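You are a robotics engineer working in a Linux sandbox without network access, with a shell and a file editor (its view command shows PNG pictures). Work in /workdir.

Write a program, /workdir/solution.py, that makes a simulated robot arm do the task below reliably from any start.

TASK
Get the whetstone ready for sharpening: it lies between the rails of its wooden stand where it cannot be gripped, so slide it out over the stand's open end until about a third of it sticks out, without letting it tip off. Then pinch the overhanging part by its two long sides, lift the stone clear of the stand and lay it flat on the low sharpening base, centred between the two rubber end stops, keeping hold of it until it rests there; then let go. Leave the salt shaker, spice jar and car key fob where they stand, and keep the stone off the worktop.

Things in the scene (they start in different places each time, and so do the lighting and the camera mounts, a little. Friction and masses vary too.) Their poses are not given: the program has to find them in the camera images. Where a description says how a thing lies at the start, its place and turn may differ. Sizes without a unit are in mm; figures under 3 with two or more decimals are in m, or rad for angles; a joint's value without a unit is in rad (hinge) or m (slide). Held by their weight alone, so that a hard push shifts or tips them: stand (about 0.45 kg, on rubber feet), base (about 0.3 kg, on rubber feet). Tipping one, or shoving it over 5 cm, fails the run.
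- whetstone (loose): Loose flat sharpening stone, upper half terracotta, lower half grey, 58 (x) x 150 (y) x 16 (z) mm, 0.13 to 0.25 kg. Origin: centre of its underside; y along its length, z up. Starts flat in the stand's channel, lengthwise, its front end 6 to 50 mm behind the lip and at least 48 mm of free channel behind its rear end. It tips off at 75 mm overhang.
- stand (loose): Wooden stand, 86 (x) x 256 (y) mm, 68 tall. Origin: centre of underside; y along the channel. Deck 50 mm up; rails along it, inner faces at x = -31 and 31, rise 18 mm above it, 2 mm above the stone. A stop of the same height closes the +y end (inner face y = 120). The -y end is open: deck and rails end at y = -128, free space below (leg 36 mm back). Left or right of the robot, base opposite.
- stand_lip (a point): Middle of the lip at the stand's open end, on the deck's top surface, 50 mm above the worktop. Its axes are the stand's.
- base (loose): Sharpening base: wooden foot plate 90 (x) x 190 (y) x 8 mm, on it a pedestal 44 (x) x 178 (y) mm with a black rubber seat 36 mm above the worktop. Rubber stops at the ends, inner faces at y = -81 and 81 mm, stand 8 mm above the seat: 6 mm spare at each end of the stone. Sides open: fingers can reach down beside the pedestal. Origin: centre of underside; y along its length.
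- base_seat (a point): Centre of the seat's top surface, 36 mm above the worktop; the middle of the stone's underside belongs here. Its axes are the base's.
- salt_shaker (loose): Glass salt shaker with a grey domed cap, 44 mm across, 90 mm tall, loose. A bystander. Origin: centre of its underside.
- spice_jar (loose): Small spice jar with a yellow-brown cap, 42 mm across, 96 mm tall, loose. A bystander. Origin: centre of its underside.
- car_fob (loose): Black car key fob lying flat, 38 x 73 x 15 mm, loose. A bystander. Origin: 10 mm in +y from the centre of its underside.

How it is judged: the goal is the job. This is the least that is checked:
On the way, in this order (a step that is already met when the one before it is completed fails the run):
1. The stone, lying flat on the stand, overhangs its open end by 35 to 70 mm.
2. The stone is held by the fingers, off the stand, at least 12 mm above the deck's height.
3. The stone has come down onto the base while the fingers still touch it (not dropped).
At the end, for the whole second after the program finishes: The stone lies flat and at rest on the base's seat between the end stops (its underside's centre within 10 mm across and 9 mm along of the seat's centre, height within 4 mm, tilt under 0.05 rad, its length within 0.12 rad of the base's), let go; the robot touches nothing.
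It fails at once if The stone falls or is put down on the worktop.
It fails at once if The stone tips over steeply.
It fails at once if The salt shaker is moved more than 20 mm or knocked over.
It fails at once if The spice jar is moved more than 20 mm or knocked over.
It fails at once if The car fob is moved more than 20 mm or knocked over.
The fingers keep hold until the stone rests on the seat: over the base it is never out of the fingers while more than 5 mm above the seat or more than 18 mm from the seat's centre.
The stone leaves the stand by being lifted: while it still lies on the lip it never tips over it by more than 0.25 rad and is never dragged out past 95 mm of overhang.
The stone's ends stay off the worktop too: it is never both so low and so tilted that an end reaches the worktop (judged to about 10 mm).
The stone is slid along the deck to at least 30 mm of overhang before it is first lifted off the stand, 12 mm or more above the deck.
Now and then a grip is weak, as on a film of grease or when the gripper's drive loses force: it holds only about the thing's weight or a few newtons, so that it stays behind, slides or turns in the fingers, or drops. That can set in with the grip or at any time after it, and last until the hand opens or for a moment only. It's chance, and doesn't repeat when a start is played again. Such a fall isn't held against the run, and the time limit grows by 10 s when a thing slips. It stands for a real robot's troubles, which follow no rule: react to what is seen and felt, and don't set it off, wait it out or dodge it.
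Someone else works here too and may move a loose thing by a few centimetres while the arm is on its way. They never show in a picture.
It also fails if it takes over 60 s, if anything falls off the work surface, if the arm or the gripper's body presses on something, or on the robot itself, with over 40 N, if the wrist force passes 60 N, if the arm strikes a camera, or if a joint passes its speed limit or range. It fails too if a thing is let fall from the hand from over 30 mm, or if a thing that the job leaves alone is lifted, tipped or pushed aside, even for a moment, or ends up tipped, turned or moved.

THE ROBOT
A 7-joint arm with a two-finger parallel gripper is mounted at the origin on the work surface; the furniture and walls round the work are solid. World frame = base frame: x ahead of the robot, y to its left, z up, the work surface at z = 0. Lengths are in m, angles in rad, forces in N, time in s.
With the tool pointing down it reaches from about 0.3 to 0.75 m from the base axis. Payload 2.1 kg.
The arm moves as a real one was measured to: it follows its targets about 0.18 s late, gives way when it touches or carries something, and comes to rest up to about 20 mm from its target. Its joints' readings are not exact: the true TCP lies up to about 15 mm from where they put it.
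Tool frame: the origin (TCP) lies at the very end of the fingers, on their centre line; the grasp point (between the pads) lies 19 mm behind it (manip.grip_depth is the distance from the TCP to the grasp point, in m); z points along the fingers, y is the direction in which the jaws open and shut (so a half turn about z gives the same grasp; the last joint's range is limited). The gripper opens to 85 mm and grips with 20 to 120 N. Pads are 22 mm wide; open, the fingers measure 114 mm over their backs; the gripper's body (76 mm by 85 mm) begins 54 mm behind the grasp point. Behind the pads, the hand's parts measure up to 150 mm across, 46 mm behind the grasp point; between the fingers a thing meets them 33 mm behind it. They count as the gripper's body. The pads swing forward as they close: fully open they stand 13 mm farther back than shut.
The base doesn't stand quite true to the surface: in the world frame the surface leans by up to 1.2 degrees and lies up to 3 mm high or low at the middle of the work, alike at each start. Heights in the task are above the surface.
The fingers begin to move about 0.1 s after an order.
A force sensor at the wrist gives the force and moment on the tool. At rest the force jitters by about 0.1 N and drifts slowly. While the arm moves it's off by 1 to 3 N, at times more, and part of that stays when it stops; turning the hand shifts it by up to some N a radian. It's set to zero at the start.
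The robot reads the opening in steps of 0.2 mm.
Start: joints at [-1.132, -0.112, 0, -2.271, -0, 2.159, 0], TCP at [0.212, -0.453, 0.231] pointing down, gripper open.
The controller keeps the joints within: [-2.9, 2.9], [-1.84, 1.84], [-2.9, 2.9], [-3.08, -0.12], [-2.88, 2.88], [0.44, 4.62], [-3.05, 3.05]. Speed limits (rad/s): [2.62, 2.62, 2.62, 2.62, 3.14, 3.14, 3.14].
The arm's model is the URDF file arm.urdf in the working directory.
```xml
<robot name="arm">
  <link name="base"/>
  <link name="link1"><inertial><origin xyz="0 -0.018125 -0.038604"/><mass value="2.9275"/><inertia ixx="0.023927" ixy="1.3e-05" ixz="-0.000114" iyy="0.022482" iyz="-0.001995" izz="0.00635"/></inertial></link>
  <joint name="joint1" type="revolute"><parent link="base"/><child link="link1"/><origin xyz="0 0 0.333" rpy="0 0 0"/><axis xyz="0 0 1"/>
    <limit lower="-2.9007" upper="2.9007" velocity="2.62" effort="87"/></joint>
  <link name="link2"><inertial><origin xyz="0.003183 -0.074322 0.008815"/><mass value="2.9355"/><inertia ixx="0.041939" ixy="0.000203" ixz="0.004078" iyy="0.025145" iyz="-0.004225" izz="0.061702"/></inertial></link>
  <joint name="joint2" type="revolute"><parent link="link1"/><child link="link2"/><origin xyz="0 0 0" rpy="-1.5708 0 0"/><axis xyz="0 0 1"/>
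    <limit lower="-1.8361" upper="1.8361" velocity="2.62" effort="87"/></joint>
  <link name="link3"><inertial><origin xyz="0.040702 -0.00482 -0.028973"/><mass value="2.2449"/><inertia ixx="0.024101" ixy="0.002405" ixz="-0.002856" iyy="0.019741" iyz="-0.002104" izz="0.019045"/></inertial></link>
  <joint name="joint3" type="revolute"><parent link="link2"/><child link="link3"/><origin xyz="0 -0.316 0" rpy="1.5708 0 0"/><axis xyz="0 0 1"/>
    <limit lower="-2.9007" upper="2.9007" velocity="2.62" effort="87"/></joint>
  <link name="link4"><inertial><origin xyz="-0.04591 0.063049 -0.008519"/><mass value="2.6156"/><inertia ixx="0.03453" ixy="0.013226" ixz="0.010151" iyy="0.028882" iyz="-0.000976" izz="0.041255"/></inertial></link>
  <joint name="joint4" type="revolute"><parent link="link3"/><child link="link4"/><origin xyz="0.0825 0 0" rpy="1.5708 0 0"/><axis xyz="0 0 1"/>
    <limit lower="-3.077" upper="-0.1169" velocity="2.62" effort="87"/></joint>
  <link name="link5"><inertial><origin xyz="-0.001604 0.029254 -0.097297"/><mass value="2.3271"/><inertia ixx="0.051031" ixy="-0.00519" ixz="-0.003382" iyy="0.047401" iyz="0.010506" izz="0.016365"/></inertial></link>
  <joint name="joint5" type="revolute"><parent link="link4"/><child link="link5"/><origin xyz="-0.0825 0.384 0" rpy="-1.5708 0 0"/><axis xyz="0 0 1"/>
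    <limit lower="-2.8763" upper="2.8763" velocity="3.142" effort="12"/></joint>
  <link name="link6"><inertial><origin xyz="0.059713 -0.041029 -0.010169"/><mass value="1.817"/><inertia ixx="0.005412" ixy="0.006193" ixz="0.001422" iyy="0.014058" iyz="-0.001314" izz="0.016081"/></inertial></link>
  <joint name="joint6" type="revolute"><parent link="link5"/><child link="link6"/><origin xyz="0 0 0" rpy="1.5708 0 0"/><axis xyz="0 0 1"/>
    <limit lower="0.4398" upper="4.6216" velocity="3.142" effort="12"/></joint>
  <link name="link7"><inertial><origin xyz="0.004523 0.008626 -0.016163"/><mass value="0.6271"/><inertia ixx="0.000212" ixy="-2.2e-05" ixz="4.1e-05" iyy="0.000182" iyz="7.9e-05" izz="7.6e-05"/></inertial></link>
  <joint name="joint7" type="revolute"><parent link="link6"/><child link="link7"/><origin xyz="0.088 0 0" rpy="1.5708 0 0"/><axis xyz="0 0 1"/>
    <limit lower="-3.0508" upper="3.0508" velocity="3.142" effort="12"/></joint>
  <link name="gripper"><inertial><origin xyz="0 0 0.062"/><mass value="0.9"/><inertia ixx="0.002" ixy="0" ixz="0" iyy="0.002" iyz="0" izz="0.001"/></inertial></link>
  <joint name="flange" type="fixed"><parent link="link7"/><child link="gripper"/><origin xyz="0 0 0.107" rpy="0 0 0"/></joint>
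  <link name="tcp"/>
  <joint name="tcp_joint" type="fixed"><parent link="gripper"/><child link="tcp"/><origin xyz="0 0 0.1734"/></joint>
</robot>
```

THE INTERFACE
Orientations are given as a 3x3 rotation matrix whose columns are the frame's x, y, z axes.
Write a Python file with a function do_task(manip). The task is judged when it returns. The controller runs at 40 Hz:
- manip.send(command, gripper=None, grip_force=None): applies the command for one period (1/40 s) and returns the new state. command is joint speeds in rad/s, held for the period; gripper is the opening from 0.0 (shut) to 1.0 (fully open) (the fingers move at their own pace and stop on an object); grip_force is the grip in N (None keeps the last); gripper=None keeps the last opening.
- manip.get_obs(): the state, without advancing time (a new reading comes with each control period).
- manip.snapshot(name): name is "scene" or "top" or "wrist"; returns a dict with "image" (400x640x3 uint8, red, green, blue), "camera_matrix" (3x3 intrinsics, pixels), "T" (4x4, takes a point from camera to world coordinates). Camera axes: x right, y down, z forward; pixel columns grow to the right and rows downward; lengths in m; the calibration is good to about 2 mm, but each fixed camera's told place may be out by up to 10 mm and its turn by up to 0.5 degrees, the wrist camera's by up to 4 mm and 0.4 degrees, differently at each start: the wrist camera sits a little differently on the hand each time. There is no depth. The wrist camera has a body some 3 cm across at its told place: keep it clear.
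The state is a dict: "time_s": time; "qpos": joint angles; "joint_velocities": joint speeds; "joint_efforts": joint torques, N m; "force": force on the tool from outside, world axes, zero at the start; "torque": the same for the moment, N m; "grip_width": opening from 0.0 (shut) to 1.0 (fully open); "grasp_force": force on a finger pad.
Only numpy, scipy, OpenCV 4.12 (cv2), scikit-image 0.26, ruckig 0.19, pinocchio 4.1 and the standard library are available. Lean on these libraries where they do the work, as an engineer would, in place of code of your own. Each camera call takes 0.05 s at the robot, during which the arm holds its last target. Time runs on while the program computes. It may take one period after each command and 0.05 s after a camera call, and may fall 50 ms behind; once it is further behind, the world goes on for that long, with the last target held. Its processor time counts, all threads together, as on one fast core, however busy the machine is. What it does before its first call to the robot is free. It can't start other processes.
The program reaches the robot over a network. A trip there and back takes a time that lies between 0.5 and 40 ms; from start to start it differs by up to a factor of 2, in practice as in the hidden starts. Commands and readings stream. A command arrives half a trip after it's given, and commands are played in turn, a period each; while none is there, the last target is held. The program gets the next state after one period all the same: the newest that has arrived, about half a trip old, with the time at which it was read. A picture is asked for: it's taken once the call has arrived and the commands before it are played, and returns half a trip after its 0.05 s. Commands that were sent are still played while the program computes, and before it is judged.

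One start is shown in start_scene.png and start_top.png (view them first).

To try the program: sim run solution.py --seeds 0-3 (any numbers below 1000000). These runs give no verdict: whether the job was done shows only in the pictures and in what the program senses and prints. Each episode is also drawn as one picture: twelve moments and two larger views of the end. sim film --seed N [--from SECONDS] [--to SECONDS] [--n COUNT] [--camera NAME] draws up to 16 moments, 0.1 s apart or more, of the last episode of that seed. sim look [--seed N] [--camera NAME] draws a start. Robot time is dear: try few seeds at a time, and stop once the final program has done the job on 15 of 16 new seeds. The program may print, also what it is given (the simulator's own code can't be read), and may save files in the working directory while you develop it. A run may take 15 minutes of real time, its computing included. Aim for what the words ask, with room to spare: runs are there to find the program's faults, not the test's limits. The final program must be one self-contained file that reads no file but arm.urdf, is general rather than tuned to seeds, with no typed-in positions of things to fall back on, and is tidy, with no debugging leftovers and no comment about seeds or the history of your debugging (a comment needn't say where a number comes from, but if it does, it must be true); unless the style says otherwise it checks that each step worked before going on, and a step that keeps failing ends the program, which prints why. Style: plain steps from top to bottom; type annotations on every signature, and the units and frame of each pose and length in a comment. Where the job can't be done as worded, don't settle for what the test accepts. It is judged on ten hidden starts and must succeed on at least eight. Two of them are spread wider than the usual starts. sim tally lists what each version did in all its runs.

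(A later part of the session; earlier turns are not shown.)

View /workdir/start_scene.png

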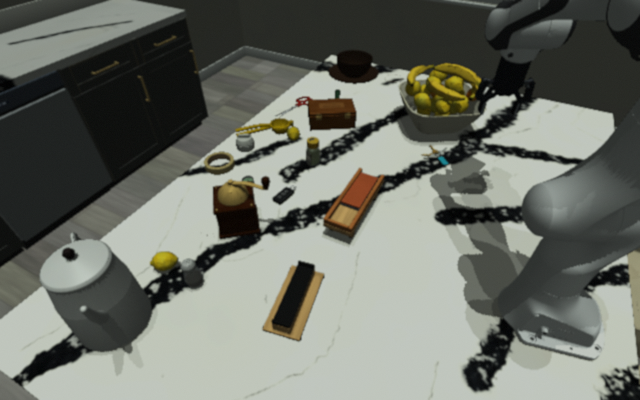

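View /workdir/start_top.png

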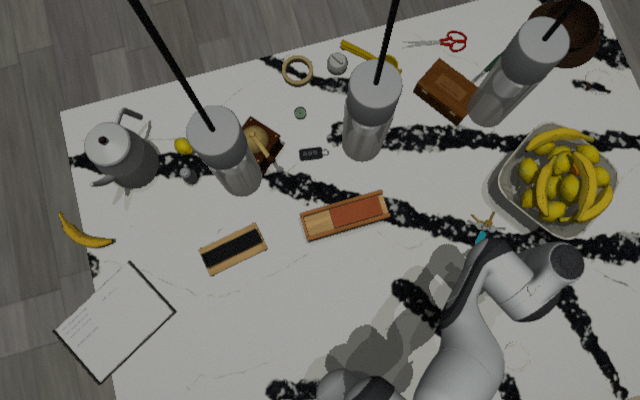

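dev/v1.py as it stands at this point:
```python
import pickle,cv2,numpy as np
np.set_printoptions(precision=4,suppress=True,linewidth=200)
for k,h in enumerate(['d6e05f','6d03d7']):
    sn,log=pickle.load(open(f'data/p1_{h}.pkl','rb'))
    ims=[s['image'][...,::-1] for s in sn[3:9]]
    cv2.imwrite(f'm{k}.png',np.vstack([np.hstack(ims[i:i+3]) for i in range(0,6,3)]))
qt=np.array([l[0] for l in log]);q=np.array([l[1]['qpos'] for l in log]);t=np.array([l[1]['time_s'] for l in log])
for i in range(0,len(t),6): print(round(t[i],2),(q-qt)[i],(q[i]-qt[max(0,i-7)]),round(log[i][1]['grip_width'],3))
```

```bash
cd /workdir; cat > dev/a_head.py <<'E'
"""Slide the whetstone out of its stand, pinch the overhang and lay it on the sharpening base.

Lengths are in m, angles in rad, forces in N, times in s. A pose is a 4x4 matrix, in the world
frame unless its comment says otherwise. The world frame is the one the joint readings give: it
drifts a little from place to place, so each thing is measured again close to where it is touched.
"""
from collections import deque
from dataclasses import dataclass
from typing import Any, Callable, Optional, Sequence

import cv2
import numpy as np
import pinocchio as pin
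from scipy.ndimage import map_coordinates

Array = np.ndarray


class StepFailed(Exception):
    """A step of the job did not work and trying again does not help."""


# ---------------------------------------------------------------- poses

def shift(x: float = 0.0, y: float = 0.0, z: float = 0.0) -> Array:
    """Pose that translates by (x, y, z) m."""
    pose = np.eye(4)
    pose[:3, 3] = x, y, z
    return pose


def turn(x: float = 0.0, y: float = 0.0, z: float = 0.0) -> Array:
    """Pose that rotates by the rotation vector (x, y, z) rad."""
    pose = np.eye(4)
    pose[:3, :3] = pin.exp3(np.array([x, y, z], float))
    return pose


def relative(frame: Array, pose: Array) -> Array:
    """The pose, expressed in the given frame."""
    return np.linalg.inv(frame) @ pose


def apply(pose: Array, points: Array) -> Array:
    """Points (..., 3) in m, taken from the pose's own frame to its parent frame."""
    return points @ pose[:3, :3].T + pose[:3, 3]


def heading(pose: Array) -> float:
    """Turn of the pose about the vertical, rad."""
    return float(np.arctan2(-pose[0, 1], pose[1, 1]))


def tilt(pose: Array) -> float:
    """Angle between the pose's z axis and its parent frame's, rad."""
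    return float(np.arccos(np.clip(pose[2, 2], -1.0, 1.0)))


def levelled(pose: Array) -> Array:
    """The pose with its tilt removed."""
    return shift(*pose[:3, 3]) @ turn(z=heading(pose))


def gap(a: Array, b: Array) -> tuple[float, float]:
    """Distance (m) and angle (rad) between two poses."""
    step = relative(a, b)
    return float(np.linalg.norm(step[:3, 3])), float(np.linalg.norm(pin.log3(step[:3, :3])))


E
cat > dev/b_vision.py <<'E'
# ---------------------------------------------------------------- models of the things

# Materials, and their colours as (log red/green, log green/blue), which shadows hardly change.
NEUTRAL, PALE_WOOD, DARK_WOOD, TERRACOTTA, HAND = range(5)
CHROMA = np.array([[0.0, 0.0], [0.2, 0.45], [0.47, 0.62], [0.68, 0.55], [0.0, 0.0]], np.float32)

# Sizes and heights, m, each in its thing's own frame.
STONE_LENGTH, STONE_WIDTH, STONE_HEIGHT = 0.150, 0.058, 0.016
DECK_Z, RAIL_Z, LIP_Y, STOP_Y = 0.050, 0.068, -0.128, 0.120
SEAT_Z, END_STOP_Z = 0.036, 0.044
MAX_OPENING, PAD_WIDTH = 0.085, 0.022

Box = tuple[Array, Array, int]  # lower and upper corner (m, thing's frame) and material
Body = list[Box]
Placed = tuple[Body, Array]  # a body and its pose


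def box(x: tuple[float, float], y: tuple[float, float], z: tuple[float, float], material: int) -> Box:
    """A box from its extents in mm."""
    lower, upper = np.sort(np.array([x, y, z], float), axis=1).T / 1000
    return lower, upper, material


STONE = [box((-29, 29), (-75, 75), (8, 16), TERRACOTTA), box((-29, 29), (-75, 75), (0, 8), NEUTRAL)]
STAND = [
    box((-43, -31), (-128, 128), (50, 68), DARK_WOOD),
    box((31, 43), (-128, 128), (50, 68), DARK_WOOD),
    box((-31, 31), (120, 128), (50, 68), DARK_WOOD),
    box((-43, 43), (-128, 128), (40, 50), PALE_WOOD),
    box((-40, 40), (-92, -76), (3, 40), PALE_WOOD),
    box((-40, 40), (100, 116), (3, 40), PALE_WOOD),
]
BASE = [
    box((-45, 45), (-95, 95), (1, 8), PALE_WOOD),
    box((-22, 22), (-89, 89), (8, 33), PALE_WOOD),
    box((-22, 22), (-89, 89), (33, 36), NEUTRAL),
    box((-22, 22), (-89, -81), (36, 44), NEUTRAL),
    box((-22, 22), (81, 89), (36, 44), NEUTRAL),
]


def pad_setback(opening: float) -> float:
    """How far the fingertips stand behind the TCP (m) at an opening (m); they swing on an arc."""
    return 0.0567 - float(np.sqrt(0.057**2 - (opening / 2 - 0.006) ** 2))


def hand_body(opening: float) -> Body:
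    """Generous outline of the hand in the tool frame, at an opening (m)."""
    inner, tip = 500 * opening, -1000 * pad_setback(opening)  # mm
    body = [box((-22, 22), (-75, 75), (-100, -54), HAND), box((-40, 40), (-45, 45), (-130, -72), HAND)]
    for side in (-1, 1):
        body.append(box((-14, 14), (side * (inner - 3), side * (inner + 11)), (tip + 3, -60), HAND))
        body.append(box((-17, 17), (side * inner, side * (inner + 22)), (tip - 15, -60), HAND))
        body.append(box((-22, 22), (side * (inner - 12), side * (inner + 35)), (tip - 38, -60), HAND))
    return body


# ---------------------------------------------------------------- vision

@dataclass
class View:
    """One picture, with what is needed to relate it to the world."""
    rgb: Array
    chroma: Array
    intrinsics: Array  # pixels
    camera: Array  # camera pose
    hand: Placed

    def project(self, points: Array) -> Array:
        """Pixels (..., 2) of world points (..., 3) in m."""
        rays = apply(np.linalg.inv(self.camera), points) @ self.intrinsics.T
        return rays[..., :2] / np.maximum(rays[..., 2:], 1e-3)

    def contains(self, pixels: Array, margin: float) -> Array:
        """Which pixels lie at least margin pixels inside the picture."""
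        size = np.array(self.rgb.shape[1::-1])
        return np.all((pixels >= margin) & (pixels <= size - 1 - margin), axis=-1)

    def cast(self, pixels: Array, scene: Sequence[Placed]) -> tuple[Array, Array]:
        """Material and depth (m) that the modelled scene and the hand would show at the pixels."""
        rays = np.c_[pixels, np.ones(len(pixels))] @ np.linalg.inv(self.intrinsics).T
        material, depth = np.full(len(pixels), NEUTRAL), np.full(len(pixels), np.inf)
        for body, pose in [*scene, self.hand]:
            camera = relative(pose, self.camera)  # body's frame
            inverse = 1 / (camera[:3, :3] @ rays.T + 1e-12)
            for lower, upper, kind in body:
                a = (lower - camera[:3, 3])[:, None] * inverse
                b = (upper - camera[:3, 3])[:, None] * inverse
                enter, leave = np.minimum(a, b).max(0), np.maximum(a, b).min(0)
                hit = (enter < leave) & (enter > 0) & (enter < depth)
                material[hit], depth[hit] = kind, enter[hit]
        return material, depth


def chroma_of(rgb: Array) -> Array:
    """Colour ratios of a picture, relative to the worktop's, which fills most of its bright part."""
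    logs = np.log(cv2.GaussianBlur(rgb, (0, 0), 0.8) + 12)
    chroma = logs[..., :2] - logs[..., 1:]
    coarse, brightness = chroma[::4, ::4].reshape(-1, 2), logs[::4, ::4, 2].ravel()
    return chroma - np.median(coarse[brightness >= np.percentile(brightness, 70)], axis=0)


def sample(image: Array, pixels: Array) -> Array:
    """Interpolated values of an image at a 2D array of pixels."""
    return cv2.remap(image, pixels.astype(np.float32), None, cv2.INTER_LINEAR, borderMode=cv2.BORDER_REPLICATE)


def likeness(chroma: Array, material: int) -> Array:
    """How well colours match a material, from 0 to 1."""
    spread = np.array([0.11, 0.17], np.float32)
    return np.exp(-0.5 * np.sum(((chroma - CHROMA[material]) / spread) ** 2, axis=-1))


# A pattern is a list of level patches: (height, material, weight, rectangles). Each rectangle is
# (x from, x to, y from, y to); heights and rectangles are in m in the thing's frame.
Pattern = list[tuple[float, int, float, list[tuple[float, float, float, float]]]]
STAND_PATTERN: Pattern = [
    (RAIL_Z, DARK_WOOD, 1.0, [(-0.043, -0.031, -0.128, 0.128), (0.031, 0.043, -0.128, 0.128)]),
    (RAIL_Z, DARK_WOOD, 0.2, [(-0.031, 0.031, 0.120, 0.128)]),
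    (RAIL_Z, TERRACOTTA, 1.0, [(-0.027, 0.027, -0.078, 0.028)]),
    (DECK_Z, PALE_WOOD, 0.5, [(-0.025, 0.025, 0.075, 0.112)]),
    (RAIL_Z, NEUTRAL, 0.5, [(-0.062, -0.050, -0.128, 0.128), (0.050, 0.062, -0.128, 0.128)]),
    (DECK_Z, NEUTRAL, 0.5, [(-0.043, 0.043, -0.150, -0.134), (-0.043, 0.043, 0.138, 0.154)]),
]
BASE_PATTERN: Pattern = [
    (0.008, PALE_WOOD, 2.0, [(-0.045, -0.025, -0.095, 0.095), (0.025, 0.045, -0.095, 0.095)]),
    (SEAT_Z, NEUTRAL, 1.0, [(-0.020, 0.020, -0.085, 0.085)]),
    (0.008, NEUTRAL, 0.4, [(-0.062, -0.049, -0.095, 0.095), (0.049, 0.062, -0.095, 0.095)]),
    (0.008, NEUTRAL, 0.4, [(-0.045, 0.045, -0.113, -0.099), (-0.045, 0.045, 0.099, 0.113)]),
]
STONE_PATTERN: Pattern = [
    (STONE_HEIGHT, TERRACOTTA, 2.0, [(-0.029, 0.029, -0.075, 0.075)]),
    (STONE_HEIGHT, TERRACOTTA, -0.7, [(-0.045, -0.032, -0.075, 0.075), (0.032, 0.045, -0.075, 0.075)]),
    (STONE_HEIGHT, TERRACOTTA, -0.7, [(-0.029, 0.029, -0.095, -0.078), (-0.029, 0.029, 0.078, 0.095)]),
]


def search(views: Sequence[View], pattern: Pattern, around: Array, reach: float, turns: Array,
           cell: float = 0.003, blockers: Sequence[Placed] = ()) -> tuple[Array, float]:
    """Best pose of a pattern and its score (1 is perfect), on a grid of cell m in the plane of
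    the pose `around`, up to reach m from it and turned from it by one of the turns (rad)."""
    half, span = int(0.165 / cell), int(reach / cell)
    ticks = cell * np.arange(-half - span, half + span + 1)
    x, y = np.meshgrid(ticks, ticks)
    layers = {}
    for height in {patch[0] for patch in pattern}:
        points = apply(around, np.dstack([x, y, np.full_like(x, height)]))
        layers[height] = []
        for view in views:
            pixels = view.project(points)
            material, depth = view.cast(pixels[::4, ::4].reshape(-1, 2), blockers)
            free = np.isinf(depth).reshape(x[::4, ::4].shape).astype(np.float32)
            seen = view.contains(pixels, 0) * cv2.resize(free, x.shape)
            layers[height].append((sample(view.chroma, pixels), seen))
    # Where a camera cannot see, the evidence is nil; elsewhere it runs from -0.3 to 0.7.
    maps = [np.mean([(likeness(chroma, material) - 0.3) * seen for chroma, seen in layers[height]],
                    axis=0).astype(np.float32) for height, material, _, _ in pattern]
    x, y = np.meshgrid(*2 * [cell * np.arange(-half, half + 1)])
    best, best_score = around, -np.inf
    for angle in turns:
        u, v = np.cos(angle) * x + np.sin(angle) * y, np.cos(angle) * y - np.sin(angle) * x
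        scores = 0.0
        for evidence, (_, _, weight, rectangles) in zip(maps, pattern):
            mask = np.any([(u >= a) & (u <= b) & (v >= c) & (v <= d) for a, b, c, d in rectangles], axis=0)
            scores += cv2.matchTemplate(evidence, (weight * mask / mask.sum()).astype(np.float32), cv2.TM_CCORR)
        _, score, _, (column, row) = cv2.minMaxLoc(scores)
        if score > best_score:
            best = around @ shift(cell * (column - span), cell * (row - span)) @ turn(z=angle)
            best_score = score
    return best, best_score / sum(0.7 * w if w > 0 else -0.3 * w for _, _, w, _ in pattern)


def edge_points(body: Body) -> tuple[Array, Array]:
    """Points (m, body's frame) along all edges of a body's boxes, and the edges' directions."""
    points, directions = [], []
    for lower, upper, _ in body:
        for axis in range(3):
            length = upper[axis] - lower[axis]
            count = int(length / (0.005 if length > 0.1 else 0.0025))
            for corner in ((0, 0), (0, 1), (1, 0), (1, 1)):
                start = np.where(np.insert(corner, axis, 0), upper, lower)
                along = (np.arange(count)[:, None] + 0.5) / max(count, 1)
                points.append(start + along * length * np.eye(3)[axis])
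                directions.append(np.tile(np.eye(3)[axis], (count, 1)))
    return np.vstack(points), np.vstack(directions)


def match_edges(view: View, body: Body, pose: Array, others: Sequence[Placed],
                reach: float) -> tuple[Array, Array, Array, int]:
    """Look up to reach pixels to each side of the body's visible colour borders for the real ones.

    Returns the matched points (m, body's frame), their borders' normals in the picture, the
    pixels where they were found, and the number of points looked for."""
    points, directions = edge_points(body)
    pixels = view.project(apply(pose, points))
    tangents = view.project(apply(pose, points + 1e-3 * directions)) - pixels
    normals = tangents[:, ::-1] * [1, -1] / (np.linalg.norm(tangents, axis=1, keepdims=True) + 1e-9)
    scene = [(body, pose), *others]
    depth = apply(relative(view.camera, pose), points)[:, 2]
    keep = view.contains(pixels, 5) & (view.cast(pixels, scene)[1] > depth - 5e-4)
    points, pixels, normals = points[keep], pixels[keep], normals[keep]
    far_left, left, right, far_right = (view.cast(pixels + d * normals, scene)[0] for d in (-3, -0.3, 0.3, 3))
    step = CHROMA[right] - CHROMA[left]
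    size = np.linalg.norm(step, axis=1)
    keep = (size > 0.15) & np.all(np.array([far_left, left, right, far_right]) != HAND, axis=0)
    points, pixels, normals, step, size = points[keep], pixels[keep], normals[keep], step[keep], size[keep]
    if len(points) == 0:
        return points, normals, pixels, 0

    # The change of colour says which border it is; the change of brightness says just where.
    offsets = np.arange(-reach - 2, reach + 2.1, 0.25)  # pixels
    line = pixels[:, None] + offsets[:, None] * normals[:, None]
    before, after = line - 1.5 * normals[:, None], line + 1.5 * normals[:, None]
    change = np.einsum("nkc,nc->nk", sample(view.chroma, after) - sample(view.chroma, before),
                       step / size[:, None] ** 2)
    change *= np.abs(offsets) <= reach
    nearest = np.argmax(np.minimum(change, 1.0) * (1 - 0.3 * (offsets / reach) ** 2), axis=1)
    contrast = np.linalg.norm(sample(view.rgb, line + 0.7 * normals[:, None])
                              - sample(view.rgb, line - 0.7 * normals[:, None]), axis=2)
    exact = np.argmax(contrast * (np.abs(offsets - offsets[nearest, None]) <= 1.75), axis=1)
    rows = np.arange(len(points))
    found = change[rows, nearest] > 0.3
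    return points[found], normals[found], line[rows, exact][found], len(points)


def fit(views: Sequence[View], body: Body, guess: Array, doubt: Sequence[float],
        others: Sequence[Placed] = (), reaches: Sequence[float] = (12, 6, 3, 3)) -> tuple[Array, float]:
    """Pose that lays a body's borders on those in the pictures, and the share of them that agree.

    doubt is the guess's uncertainty in the body's frame: three shifts (m), three turns (rad)."""
    doubt, change = np.asarray(doubt), np.zeros(6)  # change is in units of doubt

    def moved(by: Array) -> Array:
        return guess @ shift(*(by * doubt)[:3]) @ turn(*(by * doubt)[3:])

    def misses(by: Array) -> Array:
        return np.concatenate([np.sum((view.project(apply(moved(by), points)) - pixels) * normals, axis=1)
                               for view, (points, normals, pixels, _) in zip(views, matches)])

    for reach in reaches:
        matches = [match_edges(view, body, moved(change), others, reach) for view in views]
        for _ in range(4):
            miss = misses(change)  # pixels
            slopes = np.array([misses(change + 1e-3 * unit) - miss for unit in np.eye(6)]).T / 1e-3
            weights = 0.3 / (1 + (3.5 * miss / reach) ** 2)
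            change -= np.linalg.solve(slopes.T @ (weights[:, None] * slopes) + np.eye(6),
                                      slopes.T @ (weights * miss) + change)
    wanted = sum(match[3] for match in matches)
    return moved(change), float(np.sum(np.abs(misses(change)) < 1.5) / max(wanted, 25))


def camera_offset(brightest: Array, intrinsics: Array, mount: Array) -> Array:
    """Shift (m, tool frame) of the wrist camera from its told mount (a pose in the tool frame).

    It is found from the open fingertips' outline in a picture in which they are the darkest thing."""
    inner, tip = MAX_OPENING / 2, -pad_setback(MAX_OPENING)
    points, outward = [], []  # m in the tool frame; pixels
    for side in (-1, 1):
        for x in np.linspace(-0.005, 0.005, 6):
            points.append([x, side * inner, tip])
            outward.append([side, 0])
        for y in np.linspace(0.001, 0.005, 6):
            points.append([-PAD_WIDTH / 2, side * (inner + y), tip])
            outward.append([0, -1])
    ticks = np.arange(-0.006, 0.0061, 0.0004)
    offsets = np.stack(np.meshgrid(ticks, ticks, ticks), axis=-1).reshape(-1, 3)
    rays = apply(np.linalg.inv(mount), np.array(points) - offsets[:, None]) @ intrinsics.T
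    pixels = rays[..., :2] / rays[..., 2:]
    contrast = sample(brightest, pixels + outward) - sample(brightest, pixels - outward)
    return offsets[np.argmax(np.sqrt(np.maximum(contrast, 0)).sum(axis=1))]


E
cat > dev/tools.py <<'E'
import pickle,time,glob
np.set_printoptions(precision=4,suppress=True,linewidth=200)
_M=pin.buildModelFromUrdf('/workdir/arm.urdf'); _D=_M.createData(); _F=_M.getFrameId('tcp')
def _fk(q):
    pin.framesForwardKinematics(_M,_D,q); return _D.oMf[_F].homogeneous.copy()
def mkview(s,off=np.zeros(3)):
    rgb=s['image'].astype(np.float32);tcp=_fk(s['obs']['qpos']);T=s['T']
    if s['name']=='wrist': T=shift(*(tcp[:3,:3]@off))@T
    return View(rgb,chroma_of(rgb),s['camera_matrix'],T,(hand_body(s['obs']['grip_width']*.085),tcp))
def ps(T): return f"{(T[:3,3]*1000).round(1)} h{heading(T):.3f} n{T[:2,2].round(3)}"
def draw(v,scene,k=2):
    im=cv2.resize(v.rgb[...,::-1].astype(np.uint8),None,fx=k,fy=k,interpolation=cv2.INTER_CUBIC)
    g=np.dstack(np.meshgrid(np.arange(0,640,4.),np.arange(0,400,4.))).reshape(-1,2)
    for p in g[v.cast(g,[])[0]==HAND]: cv2.circle(im,tuple(((p+.5)*k).astype(int)),0,(255,100,0),-1)
    for i,(b,T) in enumerate(scene):
        pts,n,px,c=match_edges(v,b,T,[s for j,s in enumerate(scene) if j!=i],3)
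        for p in px: cv2.circle(im,tuple(((p+.5)*k).astype(int)),1,(255,0,255),-1)
        for p in v.project(apply(T,pts)): cv2.circle(im,tuple(((p+.5)*k).astype(int)),1,[(0,200,0),(255,255,0),(0,0,255)][i%3],-1)
    return im
def tile(ims,n,name='/workdir/m.png'):
    ims=ims+[ims[0]*0]*(-len(ims)%n)
    cv2.imwrite(name,np.vstack([np.hstack(ims[i:i+n]) for i in range(0,len(ims),n)]))
E
cat > dev/t1.py <<'E'
for f in 'a_head b_vision tools'.split(): exec(open(f'/workdir/dev/{f}.py').read())
ims=[]
for h in ['d6e05f','6d03d7']:
    sn,_=pickle.load(open(f'data/p1_{h}.pkl','rb'))
    V=[mkview(s) for s in sn]
    t=time.process_time()
    st,s1=search(V[:2],STAND_PATTERN,shift(0.5,0),0.45,np.arange(0,2*np.pi,0.1),0.005)
    ba,s2=search(V[:2],BASE_PATTERN,shift(0.5,0),0.45,np.arange(0,np.pi,0.1),0.005)
    print(ps(st),s1,ps(ba),s2,time.process_time()-t)
    br=np.max([V[i].rgb.mean(2) for i in (2,3,5)],0)
    off=camera_offset(br,V[2].intrinsics,relative(V[2].hand[1],V[2].camera));print('off',off,[camera_offset(V[i].rgb.mean(2),V[2].intrinsics,relative(V[2].hand[1],V[2].camera)) for i in (2,3,5,7)])
    V=[mkview(s,off) for s in sn]
    for i in (3,5,6,7,8):
        v=V[i];t=time.process_time();sc=[]
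        a,s=search([v],STAND_PATTERN,st,0.06,np.arange(-.2,.21,.05))
        if s>.25:
            stone=max((np.mean(likeness(sample(v.chroma,v.project(apply(a,np.array([[[0,y+d,.066] for d in np.linspace(-.075,.075,60)]])))),TERRACOTTA)),y) for y in np.arange(-.06,0.01,.002))[1]
            rel=shift(0,stone,.05)
            a,q=fit([v],STAND,a,[.02,.02,.015,.02,.02,.1],[(STONE,a@rel)])
            b,q2=fit([v],STONE,a@rel,[.002,.02,.001,.002,.002,.01],[(STAND,a)])
            a,q=fit([v],STAND,a,[.02,.02,.015,.02,.02,.1],[(STONE,b)],(3,3))
            print(i,'stand',round(s,2),ps(a),round(q,2),ps(relative(a,b)),round(q2,2));sc+=[(STAND,a),(STONE,b)]
        a,s=search([v],BASE_PATTERN,ba,0.06,np.arange(-.2,.21,.05))
        if s>.25:
            a,q=fit([v],BASE,a,[.02,.02,.015,.02,.02,.1]);print(i,'base',round(s,2),ps(a),round(q,2));sc+=[(BASE,a)]
        print(time.process_time()-t)
        if i in(3,6,7): ims.append(draw(v,sc))
tile(ims,2)
E
python3 dev/t1.py
```

View /workdir/m.png

```text
[ 535. -215.    0.] h-0.000 n[0. 0.] 0.30921897832951495 [540. 135.   0.] h3.000 n[0. 0.] 0.6127587386540004 0.235508512
off [-0.0024  0.0004  0.0024] [array([-0.0024,  0.0004,  0.0024]), array([-0.002 ,  0.    ,  0.0032]), array([-0.0024,  0.0004,  0.0024]), array([-0.0024,  0.0004,  0.0024])]
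3 stand 0.78 [ 545. -213.    7.] h0.059 n[-0.056 -0.003] 0.78 [  0.8 -34.9  49.2] h-0.006 n[0.021 0.002] 0.45
3 base 0.78 [529.8 151.9   5. ] h2.977 n[-0.041  0.015] 0.94
0.18878631099999987
5 stand 0.51 [ 544.2 -215.1    1.8] h0.048 n[-0.012 -0.011] 0.68 [ -0.1 -29.6  50.9] h-0.000 n[0.006 0.003] 0.92
0.14039126599999974
6 stand 0.39 [ 542.2 -206.1    2.6] h0.049 n[ 0.011 -0.001] 0.72 [ -0.6 -37.7  50.5] h0.001 n[-0.005 -0.   ] 1.0
0.14798097799999965
7 base 0.69 [533.2 156.4   6.7] h2.980 n[-0.027 -0.009] 0.95
0.11859291300000008
8 base 0.73 [533.6 156.    6.8] h2.981 n[-0.029 -0.008] 0.98
0.11246961300000002
[480. 180.   0.] h-0.183 n[0. 0.] 0.4785441063545846 [ 460. -170.    0.] h3.000 n[0. 0.] 0.5465570249055562 0.23474324099999988
off [-0.0012  0.     -0.0016] [array([-0.0012,  0.    , -0.0016]), array([ 0.0024, -0.0032,  0.0056]), array([-0.0012,  0.    , -0.0016]), array([-0.0012,  0.    , -0.0016])]
3 stand 0.64 [495.1 176.2   0.6] h-0.199 n[-0.021 -0.017] 0.71 [-0.2 -4.2 49.9] h0.002 n[0.006 0.006] 0.81
3 base 0.66 [ 471.4 -180.1    4. ] h2.992 n[-0.056 -0.013] 0.91
0.18754317899999995
5 base 0.55 [ 470.  -181.7    1.9] h2.988 n[ 0.006 -0.007] 0.93
0.12042388500000012
6 base 0.37 [ 469.5 -180.3    0.3] h2.993 n[-0.032  0.001] 0.94
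0.12005279400000024
7 stand 0.3 [495.4 174.    3.1] h-0.197 n[-0.008 -0.016] 0.82 [-0.1 -2.7 50.4] h-0.001 n[0.003 0.006] 0.99
0.1458207739999997
8 stand 0.29 [495.5 174.    2.6] h-0.198 n[-0.002 -0.017] 0.85 [ 0.1 -3.2 50.5] h-0.002 n[-0.     0.006] 0.88
0.1469856570000001
```

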